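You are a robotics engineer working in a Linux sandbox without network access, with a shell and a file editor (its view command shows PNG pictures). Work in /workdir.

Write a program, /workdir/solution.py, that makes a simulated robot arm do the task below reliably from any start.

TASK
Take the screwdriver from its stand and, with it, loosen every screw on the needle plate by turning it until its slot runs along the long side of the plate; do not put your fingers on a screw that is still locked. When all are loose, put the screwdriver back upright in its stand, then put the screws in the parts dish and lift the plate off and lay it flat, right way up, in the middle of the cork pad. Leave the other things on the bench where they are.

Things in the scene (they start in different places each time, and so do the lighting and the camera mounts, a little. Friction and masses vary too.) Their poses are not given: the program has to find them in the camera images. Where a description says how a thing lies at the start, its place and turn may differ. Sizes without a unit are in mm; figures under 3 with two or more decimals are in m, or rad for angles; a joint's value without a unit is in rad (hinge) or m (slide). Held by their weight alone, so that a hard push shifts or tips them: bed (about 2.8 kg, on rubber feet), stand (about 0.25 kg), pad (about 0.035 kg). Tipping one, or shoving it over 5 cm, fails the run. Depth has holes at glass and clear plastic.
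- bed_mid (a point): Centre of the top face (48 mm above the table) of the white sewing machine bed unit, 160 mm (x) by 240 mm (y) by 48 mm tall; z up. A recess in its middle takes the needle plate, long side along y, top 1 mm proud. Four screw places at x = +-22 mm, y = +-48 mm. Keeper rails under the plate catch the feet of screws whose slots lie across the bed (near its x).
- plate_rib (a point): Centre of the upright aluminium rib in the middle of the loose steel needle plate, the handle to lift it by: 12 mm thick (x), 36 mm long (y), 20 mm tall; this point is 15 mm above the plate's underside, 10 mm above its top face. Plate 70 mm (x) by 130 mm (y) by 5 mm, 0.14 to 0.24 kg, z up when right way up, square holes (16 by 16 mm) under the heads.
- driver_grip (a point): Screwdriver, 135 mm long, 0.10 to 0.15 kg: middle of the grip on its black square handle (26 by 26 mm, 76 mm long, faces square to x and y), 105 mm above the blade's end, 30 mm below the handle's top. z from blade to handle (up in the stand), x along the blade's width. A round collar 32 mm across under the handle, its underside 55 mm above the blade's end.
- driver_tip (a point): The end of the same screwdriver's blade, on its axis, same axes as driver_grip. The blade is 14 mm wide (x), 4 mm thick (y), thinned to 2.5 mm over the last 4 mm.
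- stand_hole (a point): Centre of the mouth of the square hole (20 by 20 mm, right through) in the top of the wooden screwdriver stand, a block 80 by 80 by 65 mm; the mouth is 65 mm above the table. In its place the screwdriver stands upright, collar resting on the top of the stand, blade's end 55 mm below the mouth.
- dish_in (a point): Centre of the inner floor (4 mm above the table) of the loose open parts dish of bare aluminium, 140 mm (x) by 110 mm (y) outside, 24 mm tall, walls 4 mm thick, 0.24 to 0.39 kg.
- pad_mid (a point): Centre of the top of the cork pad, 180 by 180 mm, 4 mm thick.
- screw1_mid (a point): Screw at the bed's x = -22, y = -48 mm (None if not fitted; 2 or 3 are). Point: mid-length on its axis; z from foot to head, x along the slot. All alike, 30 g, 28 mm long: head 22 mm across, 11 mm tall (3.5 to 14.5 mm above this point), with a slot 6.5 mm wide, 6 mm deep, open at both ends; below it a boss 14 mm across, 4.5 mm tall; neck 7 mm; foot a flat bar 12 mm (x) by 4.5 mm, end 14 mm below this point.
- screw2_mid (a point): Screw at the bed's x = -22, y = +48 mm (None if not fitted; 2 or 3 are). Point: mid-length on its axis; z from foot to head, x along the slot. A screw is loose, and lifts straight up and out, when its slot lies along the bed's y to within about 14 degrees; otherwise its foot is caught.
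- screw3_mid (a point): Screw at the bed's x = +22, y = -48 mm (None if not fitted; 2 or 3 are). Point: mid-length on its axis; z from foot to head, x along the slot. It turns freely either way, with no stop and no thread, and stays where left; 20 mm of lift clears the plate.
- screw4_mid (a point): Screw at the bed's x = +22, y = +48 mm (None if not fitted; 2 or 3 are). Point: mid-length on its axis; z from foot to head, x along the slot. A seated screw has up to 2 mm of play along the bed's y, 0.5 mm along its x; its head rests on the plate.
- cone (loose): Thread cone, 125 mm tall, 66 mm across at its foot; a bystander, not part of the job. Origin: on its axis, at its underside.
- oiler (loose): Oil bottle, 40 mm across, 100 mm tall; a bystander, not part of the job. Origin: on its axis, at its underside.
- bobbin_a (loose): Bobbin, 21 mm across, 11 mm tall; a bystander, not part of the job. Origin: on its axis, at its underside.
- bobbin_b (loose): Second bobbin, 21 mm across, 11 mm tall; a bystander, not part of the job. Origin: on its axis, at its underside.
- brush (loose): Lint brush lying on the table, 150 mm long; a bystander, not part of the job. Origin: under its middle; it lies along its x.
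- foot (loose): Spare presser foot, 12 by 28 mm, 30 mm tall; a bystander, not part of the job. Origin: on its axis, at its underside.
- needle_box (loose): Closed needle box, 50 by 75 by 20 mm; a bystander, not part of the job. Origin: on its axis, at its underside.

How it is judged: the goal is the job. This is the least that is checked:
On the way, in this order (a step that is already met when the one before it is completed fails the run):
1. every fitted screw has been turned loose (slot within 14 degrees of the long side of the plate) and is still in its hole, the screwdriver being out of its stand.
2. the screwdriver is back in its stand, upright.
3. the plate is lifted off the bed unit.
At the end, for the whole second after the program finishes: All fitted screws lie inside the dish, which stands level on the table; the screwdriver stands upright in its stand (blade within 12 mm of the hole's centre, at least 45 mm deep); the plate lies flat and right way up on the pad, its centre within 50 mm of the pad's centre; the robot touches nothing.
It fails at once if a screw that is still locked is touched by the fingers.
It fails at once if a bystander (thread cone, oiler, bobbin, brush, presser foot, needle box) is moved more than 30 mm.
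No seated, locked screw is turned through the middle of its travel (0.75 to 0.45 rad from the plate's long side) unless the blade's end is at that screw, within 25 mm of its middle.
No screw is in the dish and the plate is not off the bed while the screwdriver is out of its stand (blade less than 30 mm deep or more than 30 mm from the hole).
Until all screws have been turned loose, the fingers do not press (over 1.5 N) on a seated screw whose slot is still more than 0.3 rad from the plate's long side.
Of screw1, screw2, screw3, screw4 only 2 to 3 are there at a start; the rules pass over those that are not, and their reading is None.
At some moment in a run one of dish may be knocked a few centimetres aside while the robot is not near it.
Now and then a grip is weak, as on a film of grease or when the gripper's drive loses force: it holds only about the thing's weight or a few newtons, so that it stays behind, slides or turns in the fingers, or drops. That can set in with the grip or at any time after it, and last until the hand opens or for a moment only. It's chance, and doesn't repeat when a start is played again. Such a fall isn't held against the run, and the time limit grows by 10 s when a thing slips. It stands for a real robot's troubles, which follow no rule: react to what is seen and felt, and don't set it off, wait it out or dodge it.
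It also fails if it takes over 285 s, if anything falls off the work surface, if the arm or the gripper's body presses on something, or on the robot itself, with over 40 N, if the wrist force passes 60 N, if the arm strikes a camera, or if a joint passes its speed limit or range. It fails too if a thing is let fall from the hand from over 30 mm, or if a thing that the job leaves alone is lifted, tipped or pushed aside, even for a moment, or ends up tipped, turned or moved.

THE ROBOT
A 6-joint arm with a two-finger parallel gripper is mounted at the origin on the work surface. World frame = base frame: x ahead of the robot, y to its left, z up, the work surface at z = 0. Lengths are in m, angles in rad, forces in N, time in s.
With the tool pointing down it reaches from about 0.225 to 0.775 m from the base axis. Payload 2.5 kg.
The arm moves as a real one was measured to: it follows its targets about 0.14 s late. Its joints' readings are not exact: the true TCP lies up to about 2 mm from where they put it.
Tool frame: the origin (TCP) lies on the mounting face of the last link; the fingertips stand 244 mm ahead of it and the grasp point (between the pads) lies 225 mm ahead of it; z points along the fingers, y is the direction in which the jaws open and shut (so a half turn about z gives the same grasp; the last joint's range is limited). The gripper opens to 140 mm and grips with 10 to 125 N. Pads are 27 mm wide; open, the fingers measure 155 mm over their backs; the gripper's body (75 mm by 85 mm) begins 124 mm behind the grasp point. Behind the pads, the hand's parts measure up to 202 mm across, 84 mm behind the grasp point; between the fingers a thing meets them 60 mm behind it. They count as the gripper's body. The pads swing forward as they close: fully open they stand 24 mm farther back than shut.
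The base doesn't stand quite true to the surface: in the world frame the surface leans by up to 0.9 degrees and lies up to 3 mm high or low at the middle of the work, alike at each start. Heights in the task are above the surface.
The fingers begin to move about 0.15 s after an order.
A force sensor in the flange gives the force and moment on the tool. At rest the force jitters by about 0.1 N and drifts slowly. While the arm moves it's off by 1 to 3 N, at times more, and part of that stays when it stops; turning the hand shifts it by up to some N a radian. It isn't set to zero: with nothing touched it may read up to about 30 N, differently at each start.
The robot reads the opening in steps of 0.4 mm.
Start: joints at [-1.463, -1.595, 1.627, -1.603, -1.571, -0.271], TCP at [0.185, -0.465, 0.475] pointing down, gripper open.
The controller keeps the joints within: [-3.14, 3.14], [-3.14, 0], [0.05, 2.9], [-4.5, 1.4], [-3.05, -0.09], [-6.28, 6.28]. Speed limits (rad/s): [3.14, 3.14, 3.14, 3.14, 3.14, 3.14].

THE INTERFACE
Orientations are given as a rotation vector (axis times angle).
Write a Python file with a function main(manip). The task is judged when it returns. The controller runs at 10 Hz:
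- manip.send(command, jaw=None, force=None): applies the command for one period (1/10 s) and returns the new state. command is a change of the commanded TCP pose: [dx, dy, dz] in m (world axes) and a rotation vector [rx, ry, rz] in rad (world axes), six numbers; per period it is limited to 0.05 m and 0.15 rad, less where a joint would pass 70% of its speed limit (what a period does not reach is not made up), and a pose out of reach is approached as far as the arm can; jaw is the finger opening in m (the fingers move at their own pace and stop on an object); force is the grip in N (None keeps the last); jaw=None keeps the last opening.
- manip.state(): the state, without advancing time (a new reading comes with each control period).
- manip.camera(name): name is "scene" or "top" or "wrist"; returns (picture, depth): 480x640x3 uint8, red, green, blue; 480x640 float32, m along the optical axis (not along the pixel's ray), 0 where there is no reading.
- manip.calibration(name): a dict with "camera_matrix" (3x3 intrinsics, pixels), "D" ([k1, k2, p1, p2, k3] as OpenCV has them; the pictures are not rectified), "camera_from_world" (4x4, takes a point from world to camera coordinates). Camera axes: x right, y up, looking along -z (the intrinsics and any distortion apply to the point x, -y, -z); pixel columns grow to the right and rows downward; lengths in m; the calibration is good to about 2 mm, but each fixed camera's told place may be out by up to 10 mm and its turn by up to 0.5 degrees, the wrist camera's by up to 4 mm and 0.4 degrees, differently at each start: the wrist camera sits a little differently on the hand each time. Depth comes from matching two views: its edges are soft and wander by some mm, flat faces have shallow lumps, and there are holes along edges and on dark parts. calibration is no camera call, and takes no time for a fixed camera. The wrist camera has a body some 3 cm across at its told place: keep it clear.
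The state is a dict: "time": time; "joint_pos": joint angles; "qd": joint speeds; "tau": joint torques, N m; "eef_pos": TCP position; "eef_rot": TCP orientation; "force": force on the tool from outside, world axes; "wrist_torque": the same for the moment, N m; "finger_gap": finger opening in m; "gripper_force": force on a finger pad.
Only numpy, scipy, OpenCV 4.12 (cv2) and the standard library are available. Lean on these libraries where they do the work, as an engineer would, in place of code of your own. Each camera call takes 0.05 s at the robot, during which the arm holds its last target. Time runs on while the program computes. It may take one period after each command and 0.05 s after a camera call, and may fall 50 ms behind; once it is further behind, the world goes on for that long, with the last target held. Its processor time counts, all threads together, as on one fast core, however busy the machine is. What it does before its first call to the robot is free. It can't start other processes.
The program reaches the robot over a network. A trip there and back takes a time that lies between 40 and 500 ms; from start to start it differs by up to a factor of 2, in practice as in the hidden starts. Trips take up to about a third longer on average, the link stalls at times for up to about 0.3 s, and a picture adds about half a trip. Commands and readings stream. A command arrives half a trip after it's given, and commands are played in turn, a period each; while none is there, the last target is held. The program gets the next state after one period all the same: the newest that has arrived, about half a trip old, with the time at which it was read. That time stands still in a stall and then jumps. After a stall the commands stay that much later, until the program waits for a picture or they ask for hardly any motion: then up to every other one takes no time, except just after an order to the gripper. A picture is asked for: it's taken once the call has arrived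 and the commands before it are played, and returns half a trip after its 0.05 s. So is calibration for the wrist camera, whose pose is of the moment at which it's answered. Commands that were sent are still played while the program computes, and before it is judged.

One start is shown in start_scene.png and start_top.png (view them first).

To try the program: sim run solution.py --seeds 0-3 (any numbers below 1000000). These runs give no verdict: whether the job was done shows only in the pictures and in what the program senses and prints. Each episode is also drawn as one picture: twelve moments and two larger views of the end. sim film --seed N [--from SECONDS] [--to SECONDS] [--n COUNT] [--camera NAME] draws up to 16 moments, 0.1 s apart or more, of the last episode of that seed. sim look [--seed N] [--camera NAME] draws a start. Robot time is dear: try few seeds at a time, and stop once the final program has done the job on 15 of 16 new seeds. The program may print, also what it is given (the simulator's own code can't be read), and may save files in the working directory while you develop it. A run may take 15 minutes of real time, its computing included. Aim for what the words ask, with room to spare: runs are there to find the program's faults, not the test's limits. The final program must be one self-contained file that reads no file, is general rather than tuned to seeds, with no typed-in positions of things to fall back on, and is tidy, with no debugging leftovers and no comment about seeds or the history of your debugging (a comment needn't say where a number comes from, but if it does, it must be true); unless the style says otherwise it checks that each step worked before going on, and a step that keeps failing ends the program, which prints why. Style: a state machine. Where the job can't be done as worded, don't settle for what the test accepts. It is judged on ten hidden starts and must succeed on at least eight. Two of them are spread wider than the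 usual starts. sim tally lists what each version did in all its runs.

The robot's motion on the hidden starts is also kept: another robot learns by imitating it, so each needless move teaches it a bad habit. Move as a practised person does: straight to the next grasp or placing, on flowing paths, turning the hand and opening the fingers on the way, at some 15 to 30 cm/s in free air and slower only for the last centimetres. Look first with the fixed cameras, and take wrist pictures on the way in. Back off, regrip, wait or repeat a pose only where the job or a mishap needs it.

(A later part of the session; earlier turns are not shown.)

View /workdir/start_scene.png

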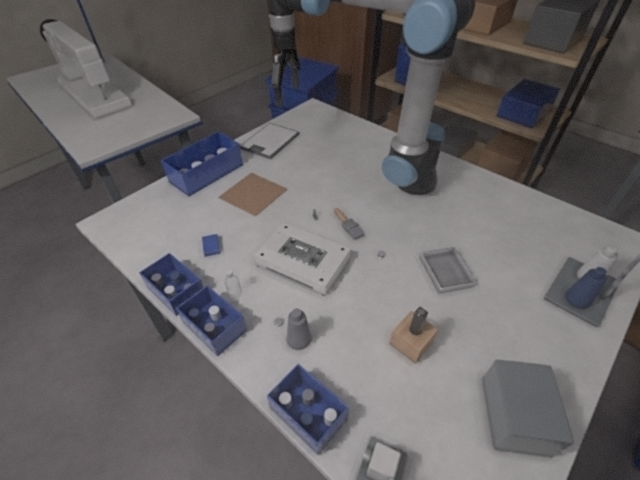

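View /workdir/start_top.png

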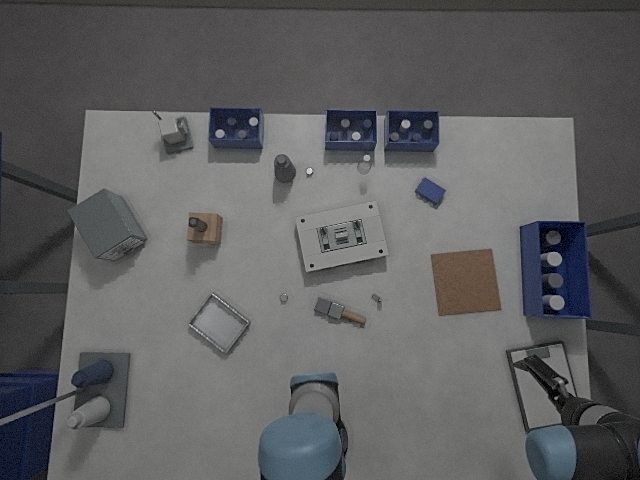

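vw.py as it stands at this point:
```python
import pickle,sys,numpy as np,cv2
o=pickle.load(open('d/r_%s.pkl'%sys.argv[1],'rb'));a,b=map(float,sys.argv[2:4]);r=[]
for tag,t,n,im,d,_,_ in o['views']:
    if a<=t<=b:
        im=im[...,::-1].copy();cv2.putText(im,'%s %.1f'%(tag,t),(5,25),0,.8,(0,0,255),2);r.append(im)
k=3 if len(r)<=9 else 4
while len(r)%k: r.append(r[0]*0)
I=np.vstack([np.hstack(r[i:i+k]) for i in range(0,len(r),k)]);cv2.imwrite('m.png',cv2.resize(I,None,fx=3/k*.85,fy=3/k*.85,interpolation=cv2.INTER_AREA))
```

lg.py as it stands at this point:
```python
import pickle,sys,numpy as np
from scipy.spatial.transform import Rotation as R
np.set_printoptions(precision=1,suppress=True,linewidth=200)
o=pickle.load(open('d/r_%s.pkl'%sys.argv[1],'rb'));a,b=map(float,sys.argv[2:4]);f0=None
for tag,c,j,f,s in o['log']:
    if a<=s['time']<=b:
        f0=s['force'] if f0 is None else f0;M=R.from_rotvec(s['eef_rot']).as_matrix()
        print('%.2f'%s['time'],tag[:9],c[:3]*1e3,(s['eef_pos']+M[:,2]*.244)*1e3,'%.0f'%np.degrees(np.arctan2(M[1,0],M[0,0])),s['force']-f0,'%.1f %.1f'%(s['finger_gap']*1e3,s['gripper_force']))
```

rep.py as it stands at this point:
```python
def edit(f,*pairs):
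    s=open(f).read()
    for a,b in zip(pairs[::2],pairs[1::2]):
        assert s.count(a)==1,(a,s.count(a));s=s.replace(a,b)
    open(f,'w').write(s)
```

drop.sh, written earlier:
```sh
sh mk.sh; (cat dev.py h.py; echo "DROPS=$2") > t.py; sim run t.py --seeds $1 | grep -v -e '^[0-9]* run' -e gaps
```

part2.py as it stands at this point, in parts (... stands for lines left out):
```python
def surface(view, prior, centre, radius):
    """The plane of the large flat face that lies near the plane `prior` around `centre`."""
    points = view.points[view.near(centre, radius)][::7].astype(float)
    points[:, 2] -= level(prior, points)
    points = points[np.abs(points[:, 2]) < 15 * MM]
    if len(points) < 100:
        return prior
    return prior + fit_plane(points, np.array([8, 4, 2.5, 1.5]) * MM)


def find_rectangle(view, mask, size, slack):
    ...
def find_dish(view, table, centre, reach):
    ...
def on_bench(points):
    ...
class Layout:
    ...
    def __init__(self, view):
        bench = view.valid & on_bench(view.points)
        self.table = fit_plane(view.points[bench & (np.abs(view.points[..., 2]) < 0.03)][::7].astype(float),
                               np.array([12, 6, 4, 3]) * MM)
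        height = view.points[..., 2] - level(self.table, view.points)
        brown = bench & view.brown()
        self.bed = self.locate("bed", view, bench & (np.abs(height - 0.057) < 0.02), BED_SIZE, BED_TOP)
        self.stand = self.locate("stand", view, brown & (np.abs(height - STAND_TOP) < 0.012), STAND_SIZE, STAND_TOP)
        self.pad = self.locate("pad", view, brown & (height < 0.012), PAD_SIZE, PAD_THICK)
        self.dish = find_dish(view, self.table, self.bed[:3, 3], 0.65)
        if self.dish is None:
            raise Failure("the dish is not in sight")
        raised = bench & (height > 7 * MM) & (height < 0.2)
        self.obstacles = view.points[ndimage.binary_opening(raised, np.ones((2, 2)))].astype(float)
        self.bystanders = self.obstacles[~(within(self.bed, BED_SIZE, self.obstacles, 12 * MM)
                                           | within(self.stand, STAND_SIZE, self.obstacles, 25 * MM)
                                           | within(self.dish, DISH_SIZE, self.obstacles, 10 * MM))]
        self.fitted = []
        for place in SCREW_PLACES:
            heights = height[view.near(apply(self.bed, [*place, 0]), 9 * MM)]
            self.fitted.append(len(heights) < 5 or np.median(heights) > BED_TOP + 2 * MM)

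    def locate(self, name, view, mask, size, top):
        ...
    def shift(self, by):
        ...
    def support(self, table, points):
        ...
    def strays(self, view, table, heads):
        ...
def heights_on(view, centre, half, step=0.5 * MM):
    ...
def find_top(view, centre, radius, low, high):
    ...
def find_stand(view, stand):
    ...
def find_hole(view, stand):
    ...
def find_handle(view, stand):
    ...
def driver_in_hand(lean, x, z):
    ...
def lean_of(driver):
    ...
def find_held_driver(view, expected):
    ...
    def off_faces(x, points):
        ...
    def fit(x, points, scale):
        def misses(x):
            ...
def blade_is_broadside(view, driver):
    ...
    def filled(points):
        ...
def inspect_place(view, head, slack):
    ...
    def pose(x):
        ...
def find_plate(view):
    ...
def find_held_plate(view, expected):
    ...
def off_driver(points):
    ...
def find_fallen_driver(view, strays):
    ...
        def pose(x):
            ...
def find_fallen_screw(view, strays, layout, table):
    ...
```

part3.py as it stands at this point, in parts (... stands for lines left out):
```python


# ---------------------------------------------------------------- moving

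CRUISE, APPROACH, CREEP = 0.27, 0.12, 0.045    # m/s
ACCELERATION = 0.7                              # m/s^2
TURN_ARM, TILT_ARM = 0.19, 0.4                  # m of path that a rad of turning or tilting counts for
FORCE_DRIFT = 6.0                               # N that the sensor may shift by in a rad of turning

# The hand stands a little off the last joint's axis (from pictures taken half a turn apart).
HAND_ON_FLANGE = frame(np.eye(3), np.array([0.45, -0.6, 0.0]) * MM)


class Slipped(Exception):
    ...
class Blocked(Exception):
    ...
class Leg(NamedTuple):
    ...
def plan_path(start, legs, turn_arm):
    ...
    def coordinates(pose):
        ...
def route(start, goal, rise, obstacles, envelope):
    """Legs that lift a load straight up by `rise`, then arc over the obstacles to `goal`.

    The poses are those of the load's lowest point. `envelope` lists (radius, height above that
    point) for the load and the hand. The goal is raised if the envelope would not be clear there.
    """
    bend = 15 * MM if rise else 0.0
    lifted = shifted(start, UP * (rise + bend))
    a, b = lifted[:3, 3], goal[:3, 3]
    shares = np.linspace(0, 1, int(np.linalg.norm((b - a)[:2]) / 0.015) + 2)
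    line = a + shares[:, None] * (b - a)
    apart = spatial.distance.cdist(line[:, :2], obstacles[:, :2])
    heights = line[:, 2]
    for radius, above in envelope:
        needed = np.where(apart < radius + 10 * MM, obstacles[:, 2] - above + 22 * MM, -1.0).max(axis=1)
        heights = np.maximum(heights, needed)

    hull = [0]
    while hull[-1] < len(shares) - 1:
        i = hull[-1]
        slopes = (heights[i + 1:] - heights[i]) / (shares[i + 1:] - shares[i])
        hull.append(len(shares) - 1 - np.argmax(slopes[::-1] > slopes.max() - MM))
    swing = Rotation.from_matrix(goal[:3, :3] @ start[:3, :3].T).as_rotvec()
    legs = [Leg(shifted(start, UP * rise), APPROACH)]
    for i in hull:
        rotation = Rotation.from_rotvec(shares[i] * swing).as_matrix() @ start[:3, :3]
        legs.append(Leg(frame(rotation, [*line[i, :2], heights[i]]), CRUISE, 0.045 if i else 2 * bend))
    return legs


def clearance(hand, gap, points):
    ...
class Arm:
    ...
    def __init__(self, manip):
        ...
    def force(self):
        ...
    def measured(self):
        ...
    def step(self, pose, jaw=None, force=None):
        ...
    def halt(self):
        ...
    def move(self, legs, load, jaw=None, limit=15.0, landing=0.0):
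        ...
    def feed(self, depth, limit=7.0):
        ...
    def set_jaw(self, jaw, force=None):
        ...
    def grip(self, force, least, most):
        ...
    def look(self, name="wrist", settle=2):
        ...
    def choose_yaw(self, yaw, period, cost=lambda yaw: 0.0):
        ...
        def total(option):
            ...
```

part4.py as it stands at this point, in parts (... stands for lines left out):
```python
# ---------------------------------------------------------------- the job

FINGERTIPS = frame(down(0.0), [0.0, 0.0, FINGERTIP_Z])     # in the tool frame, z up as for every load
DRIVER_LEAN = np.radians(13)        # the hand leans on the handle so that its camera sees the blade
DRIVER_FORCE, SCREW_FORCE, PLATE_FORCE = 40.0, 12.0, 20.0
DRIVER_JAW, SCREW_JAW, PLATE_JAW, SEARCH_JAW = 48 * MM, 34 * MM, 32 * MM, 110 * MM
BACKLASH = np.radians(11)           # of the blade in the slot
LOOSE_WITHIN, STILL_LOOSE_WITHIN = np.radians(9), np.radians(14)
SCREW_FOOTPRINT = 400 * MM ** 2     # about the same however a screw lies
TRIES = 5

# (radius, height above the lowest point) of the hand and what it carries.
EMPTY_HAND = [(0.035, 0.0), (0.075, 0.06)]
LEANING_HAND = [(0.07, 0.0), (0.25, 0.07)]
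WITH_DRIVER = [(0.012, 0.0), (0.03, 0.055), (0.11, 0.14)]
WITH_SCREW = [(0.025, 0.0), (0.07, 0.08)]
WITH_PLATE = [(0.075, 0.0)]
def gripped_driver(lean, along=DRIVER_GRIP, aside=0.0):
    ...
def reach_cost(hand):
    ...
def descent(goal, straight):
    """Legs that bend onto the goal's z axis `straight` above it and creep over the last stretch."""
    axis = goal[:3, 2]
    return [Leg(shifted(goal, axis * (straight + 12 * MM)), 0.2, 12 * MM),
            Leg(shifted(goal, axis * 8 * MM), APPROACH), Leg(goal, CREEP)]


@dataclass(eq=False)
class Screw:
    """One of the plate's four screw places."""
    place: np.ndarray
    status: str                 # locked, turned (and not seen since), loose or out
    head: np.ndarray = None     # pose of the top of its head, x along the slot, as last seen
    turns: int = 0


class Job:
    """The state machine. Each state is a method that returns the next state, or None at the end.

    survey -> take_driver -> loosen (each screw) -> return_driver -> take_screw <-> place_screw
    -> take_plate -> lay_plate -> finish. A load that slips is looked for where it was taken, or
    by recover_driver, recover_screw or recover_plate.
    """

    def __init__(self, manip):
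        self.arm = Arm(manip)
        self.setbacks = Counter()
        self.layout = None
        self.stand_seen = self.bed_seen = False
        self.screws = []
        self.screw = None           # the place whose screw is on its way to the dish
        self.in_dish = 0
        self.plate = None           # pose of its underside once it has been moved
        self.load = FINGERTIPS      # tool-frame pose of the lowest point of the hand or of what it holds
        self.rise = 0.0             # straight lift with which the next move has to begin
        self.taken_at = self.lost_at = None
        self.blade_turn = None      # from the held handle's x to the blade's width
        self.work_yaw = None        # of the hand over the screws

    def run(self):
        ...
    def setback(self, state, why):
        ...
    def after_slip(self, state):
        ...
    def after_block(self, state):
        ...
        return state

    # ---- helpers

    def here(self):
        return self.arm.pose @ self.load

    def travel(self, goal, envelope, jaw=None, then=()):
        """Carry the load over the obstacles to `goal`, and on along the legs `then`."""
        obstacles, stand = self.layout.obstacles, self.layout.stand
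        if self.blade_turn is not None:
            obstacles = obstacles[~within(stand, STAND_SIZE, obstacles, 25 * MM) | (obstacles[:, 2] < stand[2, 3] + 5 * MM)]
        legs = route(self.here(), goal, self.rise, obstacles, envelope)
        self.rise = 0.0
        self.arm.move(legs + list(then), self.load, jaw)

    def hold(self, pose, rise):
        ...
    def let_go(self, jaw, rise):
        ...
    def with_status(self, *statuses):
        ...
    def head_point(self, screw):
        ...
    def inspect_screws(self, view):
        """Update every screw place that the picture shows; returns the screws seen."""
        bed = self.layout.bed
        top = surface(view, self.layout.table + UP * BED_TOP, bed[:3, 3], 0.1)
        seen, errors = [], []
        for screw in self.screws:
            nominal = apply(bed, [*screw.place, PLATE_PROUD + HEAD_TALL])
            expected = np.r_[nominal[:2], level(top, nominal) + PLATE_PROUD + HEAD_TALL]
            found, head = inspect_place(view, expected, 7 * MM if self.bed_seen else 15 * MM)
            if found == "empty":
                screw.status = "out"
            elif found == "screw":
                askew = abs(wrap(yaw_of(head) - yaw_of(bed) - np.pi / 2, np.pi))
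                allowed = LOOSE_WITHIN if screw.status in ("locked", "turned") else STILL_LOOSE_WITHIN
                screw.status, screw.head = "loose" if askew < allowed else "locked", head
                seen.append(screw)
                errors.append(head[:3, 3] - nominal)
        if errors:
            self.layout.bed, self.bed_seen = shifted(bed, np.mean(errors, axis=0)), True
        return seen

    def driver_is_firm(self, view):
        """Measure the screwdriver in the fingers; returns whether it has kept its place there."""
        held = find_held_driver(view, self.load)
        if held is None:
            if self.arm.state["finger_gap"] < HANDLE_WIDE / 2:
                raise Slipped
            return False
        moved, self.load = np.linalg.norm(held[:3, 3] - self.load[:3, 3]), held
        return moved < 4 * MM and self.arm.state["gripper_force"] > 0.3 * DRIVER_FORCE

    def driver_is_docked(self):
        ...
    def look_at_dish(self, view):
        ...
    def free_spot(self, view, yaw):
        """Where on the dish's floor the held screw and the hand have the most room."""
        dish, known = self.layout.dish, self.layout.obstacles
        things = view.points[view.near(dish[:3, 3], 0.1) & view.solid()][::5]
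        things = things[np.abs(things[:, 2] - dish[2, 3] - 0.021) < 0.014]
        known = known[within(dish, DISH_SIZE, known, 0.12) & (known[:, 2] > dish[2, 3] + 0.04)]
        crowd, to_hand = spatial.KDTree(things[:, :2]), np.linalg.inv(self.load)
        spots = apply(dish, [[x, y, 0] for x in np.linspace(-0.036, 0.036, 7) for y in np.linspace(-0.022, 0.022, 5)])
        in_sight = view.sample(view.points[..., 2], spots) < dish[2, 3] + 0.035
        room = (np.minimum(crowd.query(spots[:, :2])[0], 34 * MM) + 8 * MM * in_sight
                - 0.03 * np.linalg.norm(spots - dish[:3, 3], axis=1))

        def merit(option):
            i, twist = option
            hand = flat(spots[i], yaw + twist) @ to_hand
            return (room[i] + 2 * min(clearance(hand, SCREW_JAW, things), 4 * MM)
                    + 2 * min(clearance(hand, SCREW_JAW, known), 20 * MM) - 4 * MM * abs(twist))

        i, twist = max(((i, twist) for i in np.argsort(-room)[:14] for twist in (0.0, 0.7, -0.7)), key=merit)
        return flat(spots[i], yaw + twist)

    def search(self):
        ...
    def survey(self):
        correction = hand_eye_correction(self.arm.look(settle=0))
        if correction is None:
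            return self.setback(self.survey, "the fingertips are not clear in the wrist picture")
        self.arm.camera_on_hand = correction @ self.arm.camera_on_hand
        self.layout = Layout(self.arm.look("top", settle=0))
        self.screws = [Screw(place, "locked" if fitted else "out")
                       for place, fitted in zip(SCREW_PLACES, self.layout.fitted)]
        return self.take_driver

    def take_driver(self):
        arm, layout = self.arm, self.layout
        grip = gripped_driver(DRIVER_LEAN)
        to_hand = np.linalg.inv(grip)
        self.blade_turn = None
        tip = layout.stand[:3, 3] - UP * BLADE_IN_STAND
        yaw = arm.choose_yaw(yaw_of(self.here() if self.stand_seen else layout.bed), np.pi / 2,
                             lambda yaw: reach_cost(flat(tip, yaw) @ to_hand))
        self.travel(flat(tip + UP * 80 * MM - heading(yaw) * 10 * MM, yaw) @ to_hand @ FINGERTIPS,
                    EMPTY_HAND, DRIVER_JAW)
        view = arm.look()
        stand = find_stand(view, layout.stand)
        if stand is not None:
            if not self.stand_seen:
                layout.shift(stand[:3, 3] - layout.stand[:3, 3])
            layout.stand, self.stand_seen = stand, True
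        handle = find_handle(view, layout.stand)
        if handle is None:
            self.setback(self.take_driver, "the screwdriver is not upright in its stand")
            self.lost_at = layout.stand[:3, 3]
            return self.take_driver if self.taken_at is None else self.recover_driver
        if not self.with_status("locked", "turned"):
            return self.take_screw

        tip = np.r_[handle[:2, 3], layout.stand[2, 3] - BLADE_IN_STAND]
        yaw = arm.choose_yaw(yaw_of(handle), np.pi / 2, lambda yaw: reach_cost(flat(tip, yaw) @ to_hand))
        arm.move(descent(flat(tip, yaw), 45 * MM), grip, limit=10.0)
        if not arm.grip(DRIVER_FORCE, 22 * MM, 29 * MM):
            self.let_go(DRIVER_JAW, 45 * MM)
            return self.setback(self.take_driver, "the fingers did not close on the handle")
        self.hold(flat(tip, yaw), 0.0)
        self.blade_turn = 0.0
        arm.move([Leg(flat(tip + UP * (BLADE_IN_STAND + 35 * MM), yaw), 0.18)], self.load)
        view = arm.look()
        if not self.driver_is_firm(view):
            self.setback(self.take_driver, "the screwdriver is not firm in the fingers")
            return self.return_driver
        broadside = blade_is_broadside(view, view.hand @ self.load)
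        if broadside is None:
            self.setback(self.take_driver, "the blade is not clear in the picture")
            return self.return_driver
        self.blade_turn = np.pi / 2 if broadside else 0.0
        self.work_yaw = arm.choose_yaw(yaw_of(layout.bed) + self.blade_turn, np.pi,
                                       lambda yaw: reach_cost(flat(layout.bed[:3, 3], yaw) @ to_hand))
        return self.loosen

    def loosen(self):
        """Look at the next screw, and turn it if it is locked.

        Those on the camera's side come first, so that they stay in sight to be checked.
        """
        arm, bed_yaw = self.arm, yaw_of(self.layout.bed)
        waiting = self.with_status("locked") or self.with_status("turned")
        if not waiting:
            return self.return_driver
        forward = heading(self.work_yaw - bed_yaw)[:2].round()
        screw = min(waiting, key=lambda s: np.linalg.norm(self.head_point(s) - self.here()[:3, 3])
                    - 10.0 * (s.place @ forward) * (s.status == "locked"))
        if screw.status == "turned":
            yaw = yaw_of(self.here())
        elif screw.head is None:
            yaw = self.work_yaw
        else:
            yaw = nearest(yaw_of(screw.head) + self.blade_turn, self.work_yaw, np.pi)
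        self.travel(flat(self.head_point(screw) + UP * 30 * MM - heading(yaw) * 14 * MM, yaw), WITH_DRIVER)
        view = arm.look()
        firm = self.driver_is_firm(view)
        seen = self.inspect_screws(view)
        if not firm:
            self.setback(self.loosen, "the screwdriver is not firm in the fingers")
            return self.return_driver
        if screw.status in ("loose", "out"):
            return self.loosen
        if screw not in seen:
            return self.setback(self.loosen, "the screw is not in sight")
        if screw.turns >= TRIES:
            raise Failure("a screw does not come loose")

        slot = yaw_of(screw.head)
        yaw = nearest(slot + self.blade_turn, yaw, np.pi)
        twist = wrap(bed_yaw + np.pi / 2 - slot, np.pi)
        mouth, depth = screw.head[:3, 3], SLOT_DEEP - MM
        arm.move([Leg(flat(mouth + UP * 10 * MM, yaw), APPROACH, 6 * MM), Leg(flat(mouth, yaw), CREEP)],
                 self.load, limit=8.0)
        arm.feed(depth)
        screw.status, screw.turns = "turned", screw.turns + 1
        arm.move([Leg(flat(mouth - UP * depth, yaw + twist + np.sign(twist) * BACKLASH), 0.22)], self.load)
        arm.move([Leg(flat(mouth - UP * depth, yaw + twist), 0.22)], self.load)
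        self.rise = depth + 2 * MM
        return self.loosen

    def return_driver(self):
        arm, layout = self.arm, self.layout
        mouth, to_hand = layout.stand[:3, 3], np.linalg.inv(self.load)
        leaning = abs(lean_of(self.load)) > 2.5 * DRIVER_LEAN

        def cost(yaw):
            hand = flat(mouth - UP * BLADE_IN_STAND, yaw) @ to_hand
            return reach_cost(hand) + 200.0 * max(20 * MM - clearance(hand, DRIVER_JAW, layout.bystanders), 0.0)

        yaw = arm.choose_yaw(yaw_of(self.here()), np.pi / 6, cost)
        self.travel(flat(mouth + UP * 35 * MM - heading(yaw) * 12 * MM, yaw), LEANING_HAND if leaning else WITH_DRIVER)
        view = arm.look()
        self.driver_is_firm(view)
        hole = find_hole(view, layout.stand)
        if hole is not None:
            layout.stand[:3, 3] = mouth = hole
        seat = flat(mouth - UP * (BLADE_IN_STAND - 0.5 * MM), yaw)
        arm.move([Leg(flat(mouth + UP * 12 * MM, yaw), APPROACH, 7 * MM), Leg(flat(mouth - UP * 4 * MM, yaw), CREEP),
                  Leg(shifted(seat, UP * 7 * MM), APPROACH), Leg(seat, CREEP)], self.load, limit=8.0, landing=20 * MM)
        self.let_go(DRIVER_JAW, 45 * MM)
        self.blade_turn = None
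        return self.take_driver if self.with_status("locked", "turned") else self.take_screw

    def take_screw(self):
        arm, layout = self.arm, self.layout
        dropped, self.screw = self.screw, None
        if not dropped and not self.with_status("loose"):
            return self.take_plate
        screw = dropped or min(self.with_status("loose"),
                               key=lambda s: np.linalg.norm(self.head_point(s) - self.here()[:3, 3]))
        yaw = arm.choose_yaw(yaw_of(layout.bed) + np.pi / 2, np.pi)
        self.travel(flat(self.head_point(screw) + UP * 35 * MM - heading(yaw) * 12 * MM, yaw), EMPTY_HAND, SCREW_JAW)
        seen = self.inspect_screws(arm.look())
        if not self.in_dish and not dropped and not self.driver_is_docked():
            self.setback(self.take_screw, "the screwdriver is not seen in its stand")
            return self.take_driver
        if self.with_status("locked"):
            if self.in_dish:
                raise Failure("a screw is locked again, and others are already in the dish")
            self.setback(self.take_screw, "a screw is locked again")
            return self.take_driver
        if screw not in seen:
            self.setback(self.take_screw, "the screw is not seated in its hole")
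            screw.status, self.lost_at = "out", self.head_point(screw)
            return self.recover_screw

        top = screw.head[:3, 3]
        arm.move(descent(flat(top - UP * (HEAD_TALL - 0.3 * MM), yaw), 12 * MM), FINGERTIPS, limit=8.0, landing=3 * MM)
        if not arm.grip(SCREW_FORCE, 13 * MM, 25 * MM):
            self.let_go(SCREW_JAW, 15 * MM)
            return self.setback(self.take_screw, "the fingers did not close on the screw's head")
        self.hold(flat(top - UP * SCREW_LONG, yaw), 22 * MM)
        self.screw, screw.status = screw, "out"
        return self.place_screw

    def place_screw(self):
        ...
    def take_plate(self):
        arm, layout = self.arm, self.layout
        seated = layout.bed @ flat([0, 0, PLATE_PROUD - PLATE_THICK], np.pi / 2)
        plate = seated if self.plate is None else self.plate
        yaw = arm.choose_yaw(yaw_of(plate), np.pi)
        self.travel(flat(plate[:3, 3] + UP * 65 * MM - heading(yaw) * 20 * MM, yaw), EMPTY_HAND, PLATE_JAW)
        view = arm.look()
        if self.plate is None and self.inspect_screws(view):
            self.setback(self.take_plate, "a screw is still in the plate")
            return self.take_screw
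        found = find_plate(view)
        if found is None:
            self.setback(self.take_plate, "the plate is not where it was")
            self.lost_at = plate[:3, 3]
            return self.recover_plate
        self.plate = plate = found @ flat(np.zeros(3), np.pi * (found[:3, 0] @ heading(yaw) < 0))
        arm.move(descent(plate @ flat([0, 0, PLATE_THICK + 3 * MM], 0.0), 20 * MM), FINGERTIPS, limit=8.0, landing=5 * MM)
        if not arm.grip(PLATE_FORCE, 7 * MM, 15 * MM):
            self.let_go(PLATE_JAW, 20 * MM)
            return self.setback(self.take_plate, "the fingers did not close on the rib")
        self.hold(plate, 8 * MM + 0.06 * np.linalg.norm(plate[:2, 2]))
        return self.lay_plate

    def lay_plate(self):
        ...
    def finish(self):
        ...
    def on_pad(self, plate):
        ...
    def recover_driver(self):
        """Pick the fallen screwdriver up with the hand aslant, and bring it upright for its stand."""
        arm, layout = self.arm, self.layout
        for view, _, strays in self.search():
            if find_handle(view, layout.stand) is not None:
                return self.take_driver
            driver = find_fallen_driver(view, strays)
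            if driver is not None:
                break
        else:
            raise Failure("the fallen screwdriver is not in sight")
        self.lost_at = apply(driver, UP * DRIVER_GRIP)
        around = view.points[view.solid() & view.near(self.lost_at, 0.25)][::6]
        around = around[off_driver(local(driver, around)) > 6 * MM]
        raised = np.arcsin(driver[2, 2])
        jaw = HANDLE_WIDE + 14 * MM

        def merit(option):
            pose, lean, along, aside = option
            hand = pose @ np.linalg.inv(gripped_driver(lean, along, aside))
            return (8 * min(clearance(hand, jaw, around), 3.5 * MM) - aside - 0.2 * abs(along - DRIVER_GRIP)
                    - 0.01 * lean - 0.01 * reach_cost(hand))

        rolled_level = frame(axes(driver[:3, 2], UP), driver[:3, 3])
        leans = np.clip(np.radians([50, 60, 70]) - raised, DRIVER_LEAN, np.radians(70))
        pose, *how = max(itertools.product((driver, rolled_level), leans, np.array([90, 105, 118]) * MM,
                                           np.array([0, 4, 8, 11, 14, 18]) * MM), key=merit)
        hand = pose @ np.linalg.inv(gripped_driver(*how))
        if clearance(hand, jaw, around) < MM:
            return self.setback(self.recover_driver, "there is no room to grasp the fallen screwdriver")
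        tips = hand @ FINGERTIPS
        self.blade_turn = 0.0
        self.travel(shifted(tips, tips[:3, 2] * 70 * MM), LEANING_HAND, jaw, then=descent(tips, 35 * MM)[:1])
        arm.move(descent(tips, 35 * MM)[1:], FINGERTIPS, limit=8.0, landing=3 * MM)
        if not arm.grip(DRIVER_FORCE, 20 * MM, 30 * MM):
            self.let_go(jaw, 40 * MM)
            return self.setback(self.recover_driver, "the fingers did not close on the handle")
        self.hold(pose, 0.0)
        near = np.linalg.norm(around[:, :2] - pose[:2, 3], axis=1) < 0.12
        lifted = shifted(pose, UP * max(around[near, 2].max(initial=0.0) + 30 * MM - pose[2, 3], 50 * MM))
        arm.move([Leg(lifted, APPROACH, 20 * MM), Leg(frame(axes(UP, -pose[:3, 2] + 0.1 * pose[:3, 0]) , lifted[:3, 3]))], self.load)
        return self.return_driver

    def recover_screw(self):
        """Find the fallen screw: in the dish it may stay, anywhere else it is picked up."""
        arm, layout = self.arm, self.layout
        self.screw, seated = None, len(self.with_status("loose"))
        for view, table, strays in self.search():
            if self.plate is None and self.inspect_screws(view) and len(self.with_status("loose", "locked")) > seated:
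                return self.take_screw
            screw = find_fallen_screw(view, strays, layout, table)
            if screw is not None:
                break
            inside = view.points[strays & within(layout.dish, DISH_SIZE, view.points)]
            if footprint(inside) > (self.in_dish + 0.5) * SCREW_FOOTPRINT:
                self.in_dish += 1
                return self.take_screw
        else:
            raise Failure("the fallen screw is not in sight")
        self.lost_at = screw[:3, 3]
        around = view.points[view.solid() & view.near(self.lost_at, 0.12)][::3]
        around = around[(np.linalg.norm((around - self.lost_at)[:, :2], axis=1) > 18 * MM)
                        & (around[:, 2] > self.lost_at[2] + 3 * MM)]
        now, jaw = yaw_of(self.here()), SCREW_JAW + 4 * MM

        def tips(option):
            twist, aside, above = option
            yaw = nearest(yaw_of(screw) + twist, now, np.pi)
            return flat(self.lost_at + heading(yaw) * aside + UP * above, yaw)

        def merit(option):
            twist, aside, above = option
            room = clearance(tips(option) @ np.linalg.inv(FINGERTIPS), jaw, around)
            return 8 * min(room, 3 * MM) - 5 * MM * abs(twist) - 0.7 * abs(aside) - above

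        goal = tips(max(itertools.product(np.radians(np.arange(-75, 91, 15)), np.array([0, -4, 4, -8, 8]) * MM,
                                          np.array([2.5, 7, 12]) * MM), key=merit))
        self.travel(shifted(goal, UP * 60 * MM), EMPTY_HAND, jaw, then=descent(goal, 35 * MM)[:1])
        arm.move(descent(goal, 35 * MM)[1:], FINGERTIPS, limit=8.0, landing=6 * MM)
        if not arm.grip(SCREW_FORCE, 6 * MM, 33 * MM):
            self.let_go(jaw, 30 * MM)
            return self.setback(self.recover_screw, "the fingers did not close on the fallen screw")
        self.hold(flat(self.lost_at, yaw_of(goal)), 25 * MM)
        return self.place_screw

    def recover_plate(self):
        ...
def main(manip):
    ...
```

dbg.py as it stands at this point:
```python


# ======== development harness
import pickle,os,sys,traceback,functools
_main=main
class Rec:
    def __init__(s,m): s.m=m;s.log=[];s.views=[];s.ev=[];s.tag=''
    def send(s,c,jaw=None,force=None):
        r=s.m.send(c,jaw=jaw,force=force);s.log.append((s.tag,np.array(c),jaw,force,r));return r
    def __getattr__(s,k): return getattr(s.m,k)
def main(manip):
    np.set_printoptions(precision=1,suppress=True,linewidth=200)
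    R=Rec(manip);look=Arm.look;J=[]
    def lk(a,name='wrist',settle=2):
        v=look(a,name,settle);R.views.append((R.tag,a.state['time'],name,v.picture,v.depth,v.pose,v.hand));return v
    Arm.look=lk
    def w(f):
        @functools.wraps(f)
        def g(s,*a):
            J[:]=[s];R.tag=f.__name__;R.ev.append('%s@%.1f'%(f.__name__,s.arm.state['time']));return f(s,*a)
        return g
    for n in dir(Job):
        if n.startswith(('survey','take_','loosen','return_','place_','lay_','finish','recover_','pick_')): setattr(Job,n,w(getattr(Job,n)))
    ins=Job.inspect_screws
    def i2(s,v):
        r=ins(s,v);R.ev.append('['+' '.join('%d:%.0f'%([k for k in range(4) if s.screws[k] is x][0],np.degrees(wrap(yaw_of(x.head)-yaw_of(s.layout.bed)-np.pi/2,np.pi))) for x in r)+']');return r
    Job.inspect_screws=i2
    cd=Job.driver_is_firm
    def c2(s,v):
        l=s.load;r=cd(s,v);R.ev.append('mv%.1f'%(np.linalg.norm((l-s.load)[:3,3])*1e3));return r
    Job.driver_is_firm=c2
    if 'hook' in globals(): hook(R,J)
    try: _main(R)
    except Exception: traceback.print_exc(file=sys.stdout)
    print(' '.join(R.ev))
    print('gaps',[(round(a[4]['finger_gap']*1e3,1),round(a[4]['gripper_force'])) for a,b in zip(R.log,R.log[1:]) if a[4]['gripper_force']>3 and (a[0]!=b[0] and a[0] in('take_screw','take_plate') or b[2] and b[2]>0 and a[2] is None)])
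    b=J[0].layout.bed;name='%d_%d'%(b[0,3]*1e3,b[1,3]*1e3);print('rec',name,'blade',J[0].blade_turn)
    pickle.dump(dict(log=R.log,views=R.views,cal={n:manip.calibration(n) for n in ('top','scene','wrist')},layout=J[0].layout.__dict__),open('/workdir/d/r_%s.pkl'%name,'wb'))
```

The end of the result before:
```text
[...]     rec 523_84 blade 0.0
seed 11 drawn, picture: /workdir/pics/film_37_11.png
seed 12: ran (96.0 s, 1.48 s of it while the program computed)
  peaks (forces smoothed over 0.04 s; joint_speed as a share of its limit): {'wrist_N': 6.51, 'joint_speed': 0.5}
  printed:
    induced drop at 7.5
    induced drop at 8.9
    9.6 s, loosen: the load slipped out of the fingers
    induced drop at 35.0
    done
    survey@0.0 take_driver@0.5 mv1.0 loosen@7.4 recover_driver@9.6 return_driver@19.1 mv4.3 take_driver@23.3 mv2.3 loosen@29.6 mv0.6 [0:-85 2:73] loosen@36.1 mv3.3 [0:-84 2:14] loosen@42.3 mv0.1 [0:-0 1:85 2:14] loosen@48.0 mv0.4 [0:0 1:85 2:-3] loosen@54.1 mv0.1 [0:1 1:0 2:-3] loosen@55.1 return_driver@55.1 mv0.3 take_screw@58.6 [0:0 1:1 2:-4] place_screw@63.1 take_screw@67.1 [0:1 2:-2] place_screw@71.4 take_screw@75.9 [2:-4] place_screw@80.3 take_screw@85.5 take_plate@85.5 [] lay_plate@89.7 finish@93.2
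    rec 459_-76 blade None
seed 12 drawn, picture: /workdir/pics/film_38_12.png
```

```bash
cd /workdir; python3 vw.py 523_84 8 55; python3 lg.py 523_84 41.8 43.6;  python3 lg.py 523_84 52.8 54.5; python3 lg.py 523_84 14.8 17
```

View /workdir/m.png

```text
41.83 loosen [ 2.4 -4.9  0. ] [518.8 137.7 141. ] -169 [0. 0. 0.] 25.1 40.1
41.92 loosen [ 2.9 -4.6  0. ] [518.6 137.9 140.9] -163 [-0.1 -0.3  0.4] 25.1 40.1
42.02 loosen [ 3.4 -4.3  0. ] [518.4 138.2 140.9] -157 [-0.3  0.2  0.1] 25.1 40.1
42.12 loosen [ 3.8 -3.9  0. ] [518.2 138.5 140.9] -151 [ 0.3  0.5 -0.5] 25.1 40.1
42.23 loosen [ 4.2 -3.5  0. ] [518.  138.8 140.9] -145 [1.6 0.1 0.2] 25.1 40.1
42.33 loosen [ 4.6 -3.   0. ] [517.7 139.  140.9] -139 [ 0.6 -0.8  0.3] 25.1 40.1
42.42 loosen [ 4.9 -2.5 -0. ] [517.4 139.2 141. ] -132 [ 1.6 -0.3  0.5] 25.1 40.1
42.52 loosen [ 5.1 -1.9  0. ] [517.1 139.4 141. ] -126 [ 1.1 -1.8  0.3] 25.1 40.1
42.62 loosen [ 5.2 -1.4  0. ] [516.9 139.5 141.1] -120 [ 0.5 -1.9  1.9] 30.9 0.0
42.73 loosen [ 4.  -0.7  0. ] [516.6 139.6 141.1] -114 [ 0.6 -0.7  1.8] 31.3 0.0
42.83 loosen [ 2.4 -0.2  0. ] [516.2 139.7 141.1] -107 [ 0.1 -0.8  1.4] 31.3 0.0
42.92 loosen [ 0.8 -0.1 -0. ] [516.  139.7 141.3] -102 [ 0.9 -2.   3.6] 28.6 38.9
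43.02 loosen [-0.8  0.   0. ] [515.8 139.7 141.3] -97 [ 0.4 -1.5  3.2] 28.6 38.9
43.12 loosen [-2.3  0.2  0. ] [515.6 139.7 141.3] -94 [ 1.6 -1.6  3. ] 28.6 38.9
43.23 loosen [-3.4  0.5 -0. ] [515.5 139.8 141.3] -93 [ 1.2 -2.1  3.6] 28.6 39.0
43.33 loosen [-2.3  0.5  0. ] [515.6 139.7 141.4] -94 [ 1.4 -1.7  4.2] 28.6 38.9
43.42 loosen [-0.7  0.2  0. ] [515.7 139.8 141.3] -96 [ 1.3 -1.7  2.7] 28.6 38.9
43.52 loosen [ 0.  -0.   3.4] [515.8 139.8 141.3] -99 [ 1.5 -2.   2.9] 28.6 38.8
52.90 loosen [-0.9 -1.2 -2.1] [524.8 152.1 178. ] -119 [0. 0. 0.] 28.6 38.7
53.00 loosen [-2.5 -3.7 -6.2] [524.8 152.  177.9] -119 [-0.1  0.3  0.1] 28.6 38.7
53.10 loosen [-3.4 -4.9 -8.3] [524.1 151.2 176.3] -119 [0.2 0.5 0.7] 28.6 38.7
53.20 loosen [-1.7 -2.4 -7.6] [522.3 148.8 172. ] -119 [-0.4  0.6  1.1] 28.6 38.7
53.30 loosen [-0.  -0.1 -4.3] [519.5 145.  165.1] -118 [-0.5  0.2  0.3] 28.6 38.7
53.40 loosen [ 0.   0.  -2.4] [517.2 142.1 157.7] -118 [-0.6  0.2  0.9] 28.6 38.7
53.50 loosen [0. 0. 0.] [516.3 141.  152.2] -118 [-0.9  0.1  0.3] 28.6 38.7
53.60 loosen [0. 0. 0.] [516.  140.7 148.9] -118 [-0.3  0.2  0.3] 28.6 38.7
53.70 loosen [ 0.   0.  -0.8] [515.9 140.6 147.6] -118 [0.1 0.7 0.8] 28.6 38.7
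53.80 loosen [ 0.   0.  -1.2] [516.  140.6 147.3] -118 [-0.4  0.8  2. ] 28.6 38.7
53.90 loosen [ 0.   0.  -0.4] [516.1 140.6 146.9] -118 [-0.7  0.6  4.6] 28.6 39.0
54.00 loosen [ 0.   0.  -0.4] [516.2 140.7 146.2] -118 [-1.4  0.6  8.1] 28.6 39.3
54.10 loosen [-0.   0.   1.7] [516.  140.6 145.2] -118 [ 0.  -0.2  0.6] 28.6 38.7
54.20 loosen [-0.  -0.   2.6] [516.  140.6 144.7] -118 [0.2 0.2 0.5] 28.6 38.7
54.30 loosen [0.  0.  7.9] [516.  140.6 145.4] -118 [ 0.1  0.8 -0.1] 28.6 38.7
54.40 loosen [ 0.   0.  10.4] [516.  140.6 147.6] -118 [-0.5  0.9 -0.3] 28.6 38.7
54.50 loosen [0.1 0.1 8.8] [516.  140.7 153. ] -118 [ 0.   0.9 -0.6] 28.6 38.7
14.88 recover_d [ 1.3  6.1 -7.4] [470.2 -67.8 107.8] 81 [0. 0. 0.] 40.1 0.0
14.98 recover_d [ 0.5  2.2 -2.6] [470.6 -66.5 103.1] 78 [ 0.9 -1.5 -0.3] 40.1 0.0
15.08 recover_d [ 0.4  1.8 -2.2] [471.4 -62.2  96.7] 77 [ 0.5 -1.3 -0.7] 40.1 0.0
15.18 recover_d [ 1.1  5.4 -6.6] [472.1 -58.6  92.1] 77 [ 0.5 -1.  -0.7] 40.1 0.0
15.28 recover_d [ 1.4  6.9 -8.4] [472.7 -56.1  89. ] 77 [ 0.4 -1.8  0. ] 40.1 0.0
15.38 recover_d [ 1.4  6.8 -8.3] [473.6 -52.2  84.2] 77 [ 0.2 -1.3 -0.5] 40.1 0.0
15.48 recover_d [ 0.9  4.4 -5.4] [474.9 -46.4  77.1] 77 [ 0.  -1.6 -1. ] 40.1 0.0
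15.58 recover_d [ 0.5  2.6 -3.1] [476.1 -39.9  69.2] 77 [ 0.7 -0.5 -0.4] 40.1 0.0
15.68 recover_d [ 0.3  1.6 -2. ] [477.2 -34.5  62.6] 77 [ 1.2 -0.8 -0.7] 40.1 0.0
15.78 recover_d [0. 0. 0.] [477.9 -30.8  58.2] 77 [ 0.8 -2.1 -0.1] 40.1 0.0
15.88 recover_d [0. 0. 0.] [478.4 -28.6  55.5] 77 [ 0.5 -1.8 -0.1] 40.1 0.0
15.98 recover_d [0. 0. 0.] [478.6 -27.6  54.3] 77 [ 0.7 -0.8 -0.7] 35.9 0.0
16.08 recover_d [0. 0. 0.] [478.8 -27.4  54.2] 77 [-1.3 -2.1  5.3] 24.3 40.4
16.18 recover_d [0. 0. 0.] [478.8 -27.4  54.2] 77 [-1.5 -2.3  5.6] 24.3 40.4
16.28 recover_d [0.  0.  3.4] [478.8 -27.4  54.1] 77 [ 0.9 -1.3  0.3] 25.1 20.0
16.38 recover_d [0.  0.  9.8] [478.7 -27.3  54.2] 77 [ 1.1 -1.1 -1.3] 25.9 6.0
16.48 recover_d [ 0.   0.  11.8] [478.6 -27.3  56.2] 77 [ 0.2 -1.3 -2.1] 25.9 5.6
16.58 recover_d [ 0.1  0.4 13.1] [478.6 -27.3  62.7] 77 [ 1.3 -1.2 -2.3] 25.9 4.7
16.68 recover_d [ 0.8  3.6 15.8] [478.7 -27.3  72.8] 77 [ 0.1 -0.8 -1.2] 25.9 3.2
16.78 recover_d [ 1.4  6.1 10.8] [478.8 -27.5  84.6] 77 [-0.4 -1.8 -1.9] 7.3 0.0
16.88 recover_d [1.3 1.2 0.9] [478.8 -27.7  96.7] 77 [ 1.6 -0.3 -0.5] 0.0 0.0
16.98 recover_d [4.  3.6 2.8] [478.8 -27.9 105.4] 77 [ 0.8 -1.2 -0.7] 0.0 0.0
```

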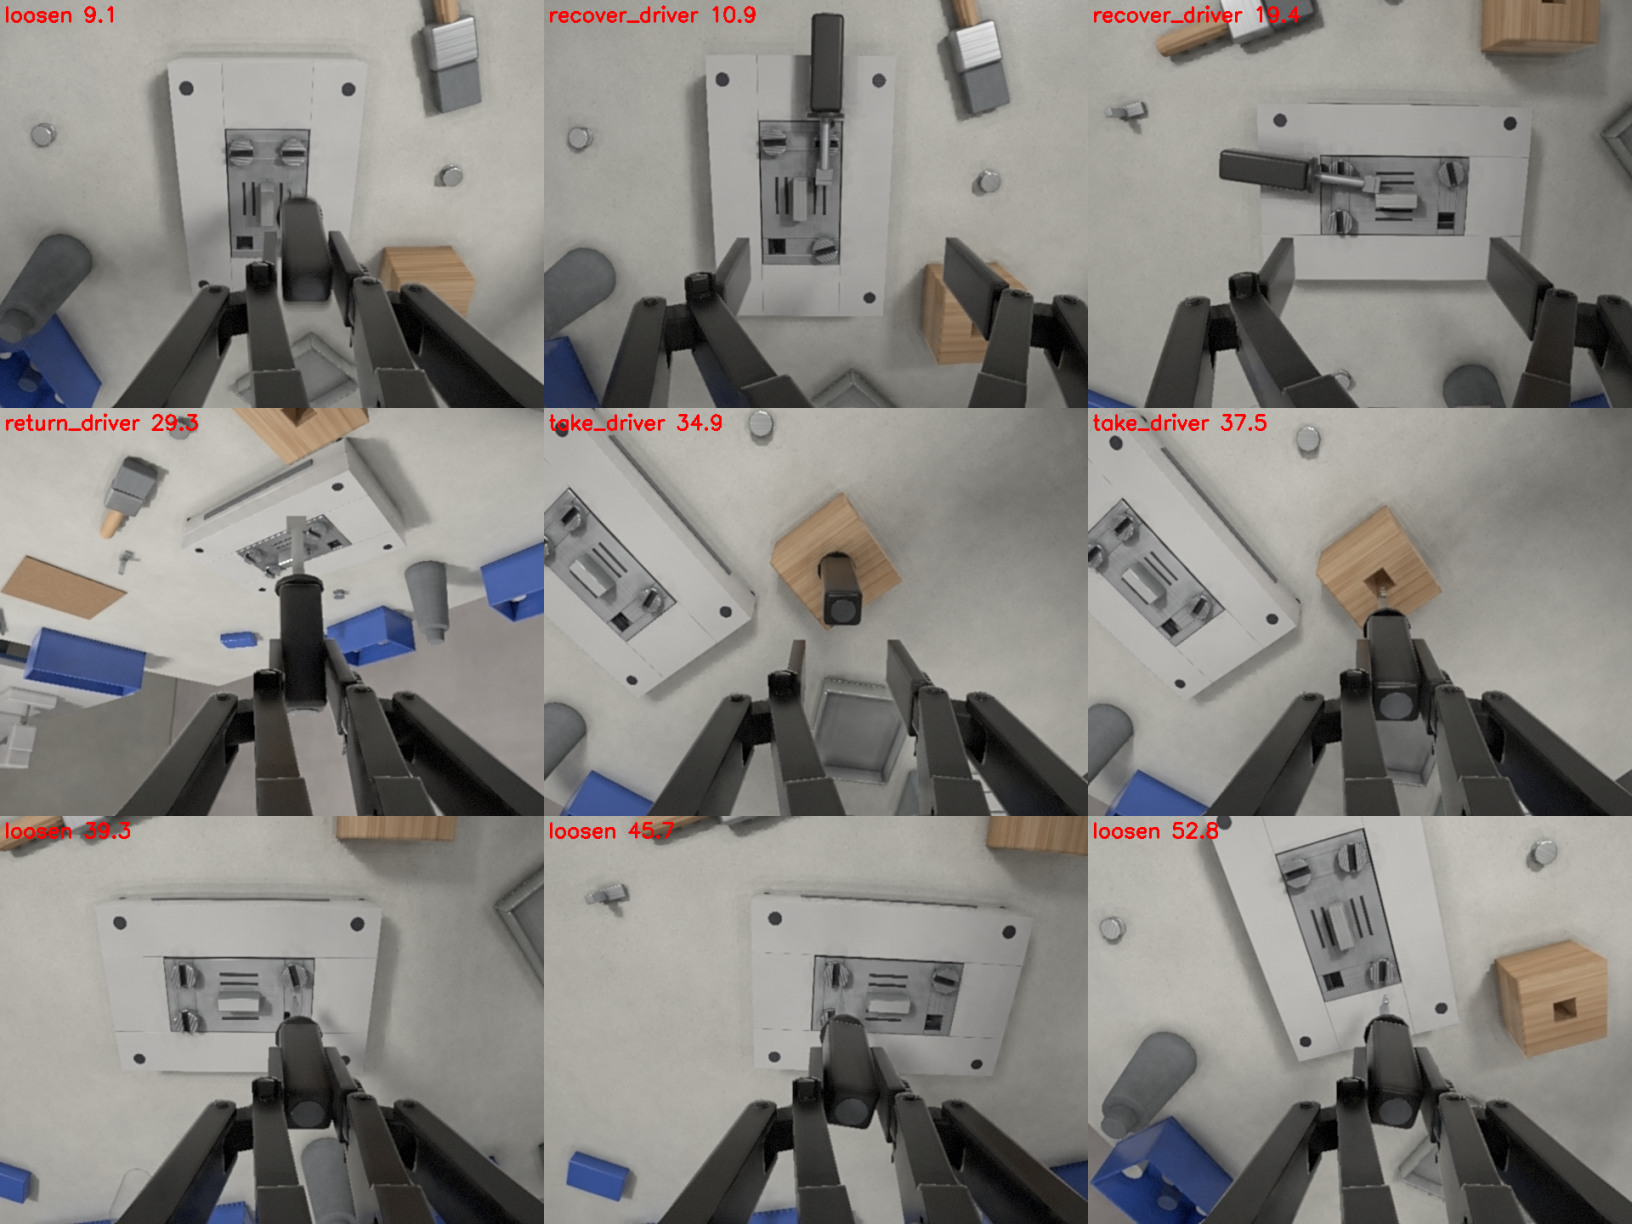

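```bash
cd /workdir; python3 - <<'E'
from rep import edit
edit('part2.py','points[np.abs(points[:, 2]) < 15 * MM]','points[np.abs(points[:, 2]) < 25 * MM]',
'''        self.bed = self.locate("bed", view, bench & (np.abs(height - 0.057) < 0.02), BED_SIZE, BED_TOP)
''','''        bed_high = ndimage.binary_opening(bench & ~brown & (np.abs(height - 0.057) < 0.02), np.ones((3, 3)))
        self.bed = self.locate("bed", view, bed_high, BED_SIZE, BED_TOP)
''')
edit('part3.py','''    apart = spatial''','''    radii = np.linalg.norm(line[:, :2], axis=1)
    bow = np.maximum(min(NEAREST_PASS, radii[0], radii[-1]) / radii, 1.0)
    line[:, :2] *= bow[:, None]
    apart = spatial''',
'''    swing = Rot''','''    heights = np.interp(shares, shares[hull], heights[hull])
    swing = Rot''',
'for i in hull:','for i in sorted({*hull, int(bow.argmax())}):',
'FORCE_DRIFT = 6.0','NEAREST_PASS = 0.34                             # m from the base\'s axis; nearer paths bow outwards\nFORCE_DRIFT = 6.0')
edit('part4.py','envelope, jaw=None, then=()):\n        """Carry the load over the obstacles to `goal`, and on along the legs `then`."""','envelope, jaw=None):\n        """Carry the load over the obstacles to `goal`."""',
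'legs + list(then)','legs',
''', LEANING_HAND, jaw, then=descent(tips, 35 * MM)[:1])
        arm.move(descent(tips, 35 * MM)[1:]''',''', LEANING_HAND, jaw)
        arm.move(descent(tips, 35 * MM)''',
''', EMPTY_HAND, jaw, then=descent(goal, 35 * MM)[:1])
        arm.move(descent(goal, 35 * MM)[1:]''',''', EMPTY_HAND, jaw)
        arm.move(descent(goal, 35 * MM)''',
'''returns whether it has kept its place there."""''','''returns whether it sits there square and unmoved."""''',
'''        return moved < 4 * MM and self.arm.state["gripper_force"] > 0.3 * DRIVER_FORCE''',
'''        return (moved < 4 * MM and self.arm.state["finger_gap"] < HANDLE_WIDE + 0.8 * MM
                and self.arm.state["gripper_force"] > 0.3 * DRIVER_FORCE)''',
'landing=20 * MM','landing=28 * MM',
'''LOOSE_WITHIN if screw.status in ("locked", "turned") else STILL_LOOSE_WITHIN''','''LOOSE_WITHIN if self.driver_out and screw.status != "loose" else STILL_LOOSE_WITHIN''',
'STILL_LOOSE_WITHIN = np.radians(9), np.radians(14)','STILL_LOOSE_WITHIN = np.radians(9), np.radians(13)',
'        if self.blade_turn is not None:\n','        if self.driver_out:\n',
'''        self.blade_turn = None      # from''','''        self.driver_out = False     # of its stand
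        self.dock_checked = False
        self.blade_turn = 0.0       # from''',
'''        self.blade_turn = None
        tip''','''        self.driver_out = False
        tip''',
'''        self.blade_turn = 0.0
        arm.move([Leg(flat(tip''','''        self.driver_out, self.dock_checked = True, False
        arm.move([Leg(flat(tip''',
'''        self.blade_turn = None
        return self.take_driver if''','''        self.driver_out = False
        return self.take_driver if''',
'''        self.blade_turn = 0.0
        self.travel(shifted(tips''','''        self.driver_out, self.dock_checked = True, False
        self.travel(shifted(tips''',
'''"turned"):
            return self.take_screw

        tip''','''"turned"):
            self.dock_checked = True
            return self.take_screw

        tip''',
'''        if not self.in_dish and not dropped and not self.driver_is_docked():
''','''        self.dock_checked = self.dock_checked or self.driver_is_docked()
        if not self.dock_checked:
''',
'''            if self.in_dish:
                raise Failure("a screw is locked again, and others are already in the dish")
            self.setback(self.take_screw, "a screw is locked again")
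            return self.take_driver
''','''            self.setback(self.take_screw, "a screw is locked again")
            return self.take_screw if self.in_dish else self.take_driver
''',
'''        if not dropped and not self.with_status("loose"):
            return self.take_plate
        screw = dropped or min(self.with_status("loose"),
                               key=lambda s: np.linalg.norm(self.head_point(s) - self.here()[:3, 3]))
''','''        seated = self.with_status("loose", "locked")
        if not dropped and not seated:
            return self.take_plate
        screw = dropped or min(seated, key=lambda s: np.linalg.norm(self.head_point(s) - self.here()[:3, 3]))
''',
'''        if screw.turns >= TRIES:
            raise Failure("a screw does not come loose")
''','''        if screw.turns >= 2:
            screw.turns = 0
            self.setback(self.loosen, "the screw does not come loose with this grip")
            return self.return_driver
''',
'''        correction = hand_eye_correction(self.arm.look(settle=0))
        if correction is None:
            return self.setback(self.survey, "the fingertips are not clear in the wrist picture")
        self.arm.camera_on_hand = correction @ self.arm.camera_on_hand
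''','',
'''self.layout.fitted)]
        return self.take_driver
''','''self.layout.fitted)]
        return self.calibrate

    def calibrate(self):
        """Find from the open fingers how the wrist camera sits on the hand."""
        correction = hand_eye_correction(self.arm.look(settle=0))
        if correction is None:
            towards_bed = (self.layout.bed - self.here())[:3, 3] * [0.15, 0.15, 0.0]
            self.arm.move([Leg(shifted(self.here(), towards_bed))], self.load)
            return self.setback(self.calibrate, "the fingertips are not clear against this background")
        self.arm.camera_on_hand = correction @ self.arm.camera_on_hand
        return self.take_driver
''',
'survey -> take_driver -> loosen (each screw) -> return_driver -> take_screw <-> place_screw\n    -> take_plate -> lay_plate -> finish. A load that slips is looked for where it was taken, or\n    by recover_driver',
'survey -> calibrate -> take_driver -> loosen (each screw) -> return_driver -> take_screw <->\n    place_screw -> take_plate -> lay_plate -> finish. A load that slips is looked for where it was\n    taken, or by recover_driver',
'''        self.plate = plate = found''','''        if self.on_pad(found):
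            return None
        self.plate = plate = found''',
'things = things[np.abs(things[:, 2] - dish[2, 3] - 0.021) < 0.014]','''corners = apply(dish, np.array([[1, 1, 1], [1, -1, 1], [-1, 1, 1], [-1, -1, 1]]) * [*DISH_SIZE, DISH_TALL] / 2)
        things = np.r_[corners, things[np.abs(things[:, 2] - dish[2, 3] - 0.021) < 0.014]]''',
'Leg(frame(axes(UP, -pose[:3, 2] + 0.1 * pose[:3, 0]) , lifted[:3, 3]))], self.load)','Leg(upright)], self.load)',
'''        arm.move([Leg(lifted''','''        upright = frame(axes(UP, np.cross(pose[:3, 1], UP)), lifted[:3, 3])
        arm.move([Leg(lifted''')
edit('dbg.py',"    if 'hook' in","""    fp=footprint
    def fp2(p):
        r=fp(p);R.ev.append('area%.0f'%(r*1e6));return r
    globals()['footprint']=fp2
    ld=Job.look_at_dish
    @functools.wraps(ld)
    def ld2(s,v):
        a=s.layout.dish;r=ld(s,v);R.ev.append('dish%.0f'%(np.linalg.norm((a-s.layout.dish)[:2,3])*1e3));return r
    Job.look_at_dish=ld2
    if 'hook' in""")
E
sh drop.sh 13 "[('place_screw',20),('place_screw',19),('place_screw',3),('lay_plate',7),('lay_plate',12)]";  sh drop.sh 14 "[('place_screw',6),('place_screw',20),('place_screw',7),('place_screw',34),('lay_plate',4),('lay_plate',7)]"
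```

```text
seed 13: stopped at 0.37 s: the program stopped with an error, or used up its computing time (0.37 s, 0.06 s of it while the program computed)
  peaks (forces smoothed over 0.04 s; joint_speed as a share of its limit): {'wrist_N': 0.02, 'joint_speed': 0.0}
  printed:
    Traceback (most recent call last):
      File "/workdir/t.py", line 1440, in main
        b=J[0].layout.bed;name='%d_%d'%(b[0,3]*1e3,b[1,3]*1e3);print('rec',name,'blade',J[0].blade_turn)
          ^^^^^^^^^^^^^^^
    AttributeError: 'NoneType' object has no attribute 'bed'
    stopped: the stand is not in sight
    survey@0.0
seed 14: ran (72.66 s, 1.69 s of it while the program computed)
  peaks (forces smoothed over 0.04 s; joint_speed as a share of its limit): {'wrist_N': 6.36, 'joint_speed': 0.4}
  printed:
    induced drop at 30.1
    30.9 s, place_screw: the load slipped out of the fingers
    induced drop at 36.5
    37.2 s, place_screw: the load slipped out of the fingers
    induced drop at 43.0
    43.8 s, place_screw: the load slipped out of the fingers
    induced drop at 50.9
    51.6 s, place_screw: the load slipped out of the fingers
    induced drop at 57.2
    58.0 s, lay_plate: the load slipped out of the fingers
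    induced drop at 62.1
    62.9 s, lay_plate: the load slipped out of the fingers
    done
    survey@0.0 take_driver@0.6 mv1.1 loosen@7.4 mv0.3 [0:64 3:78] loosen@14.1 mv0.2 [0:2 3:85] loosen@20.0 mv0.3 [0:2 3:4] loosen@21.0 return_driver@21.0 mv0.5 take_screw@24.9 [0:3 3:3] place_screw@29.6 recover_screw@30.9 dish47 [] place_screw@34.9 recover_screw@37.2 dish6 [] area408 take_screw@38.5 [0:3] place_screw@42.7 recover_screw@43.8 dish0 [0:3] take_screw@44.9 [0:3] place_screw@47.6 dish3 recover_screw@51.6 dish3 [] area716 take_screw@52.9 take_plate@52.9 [] lay_plate@56.9 recover_plate@58.0 dish0 take_plate@59.1 lay_plate@61.8 recover_plate@62.9 dish0 take_plate@64.0 lay_plate@66.6 finish@69.9
    rec 553_-113 blade 1.5707963267948966
seed 14 drawn, picture: /workdir/pics/film_40_14.png
```

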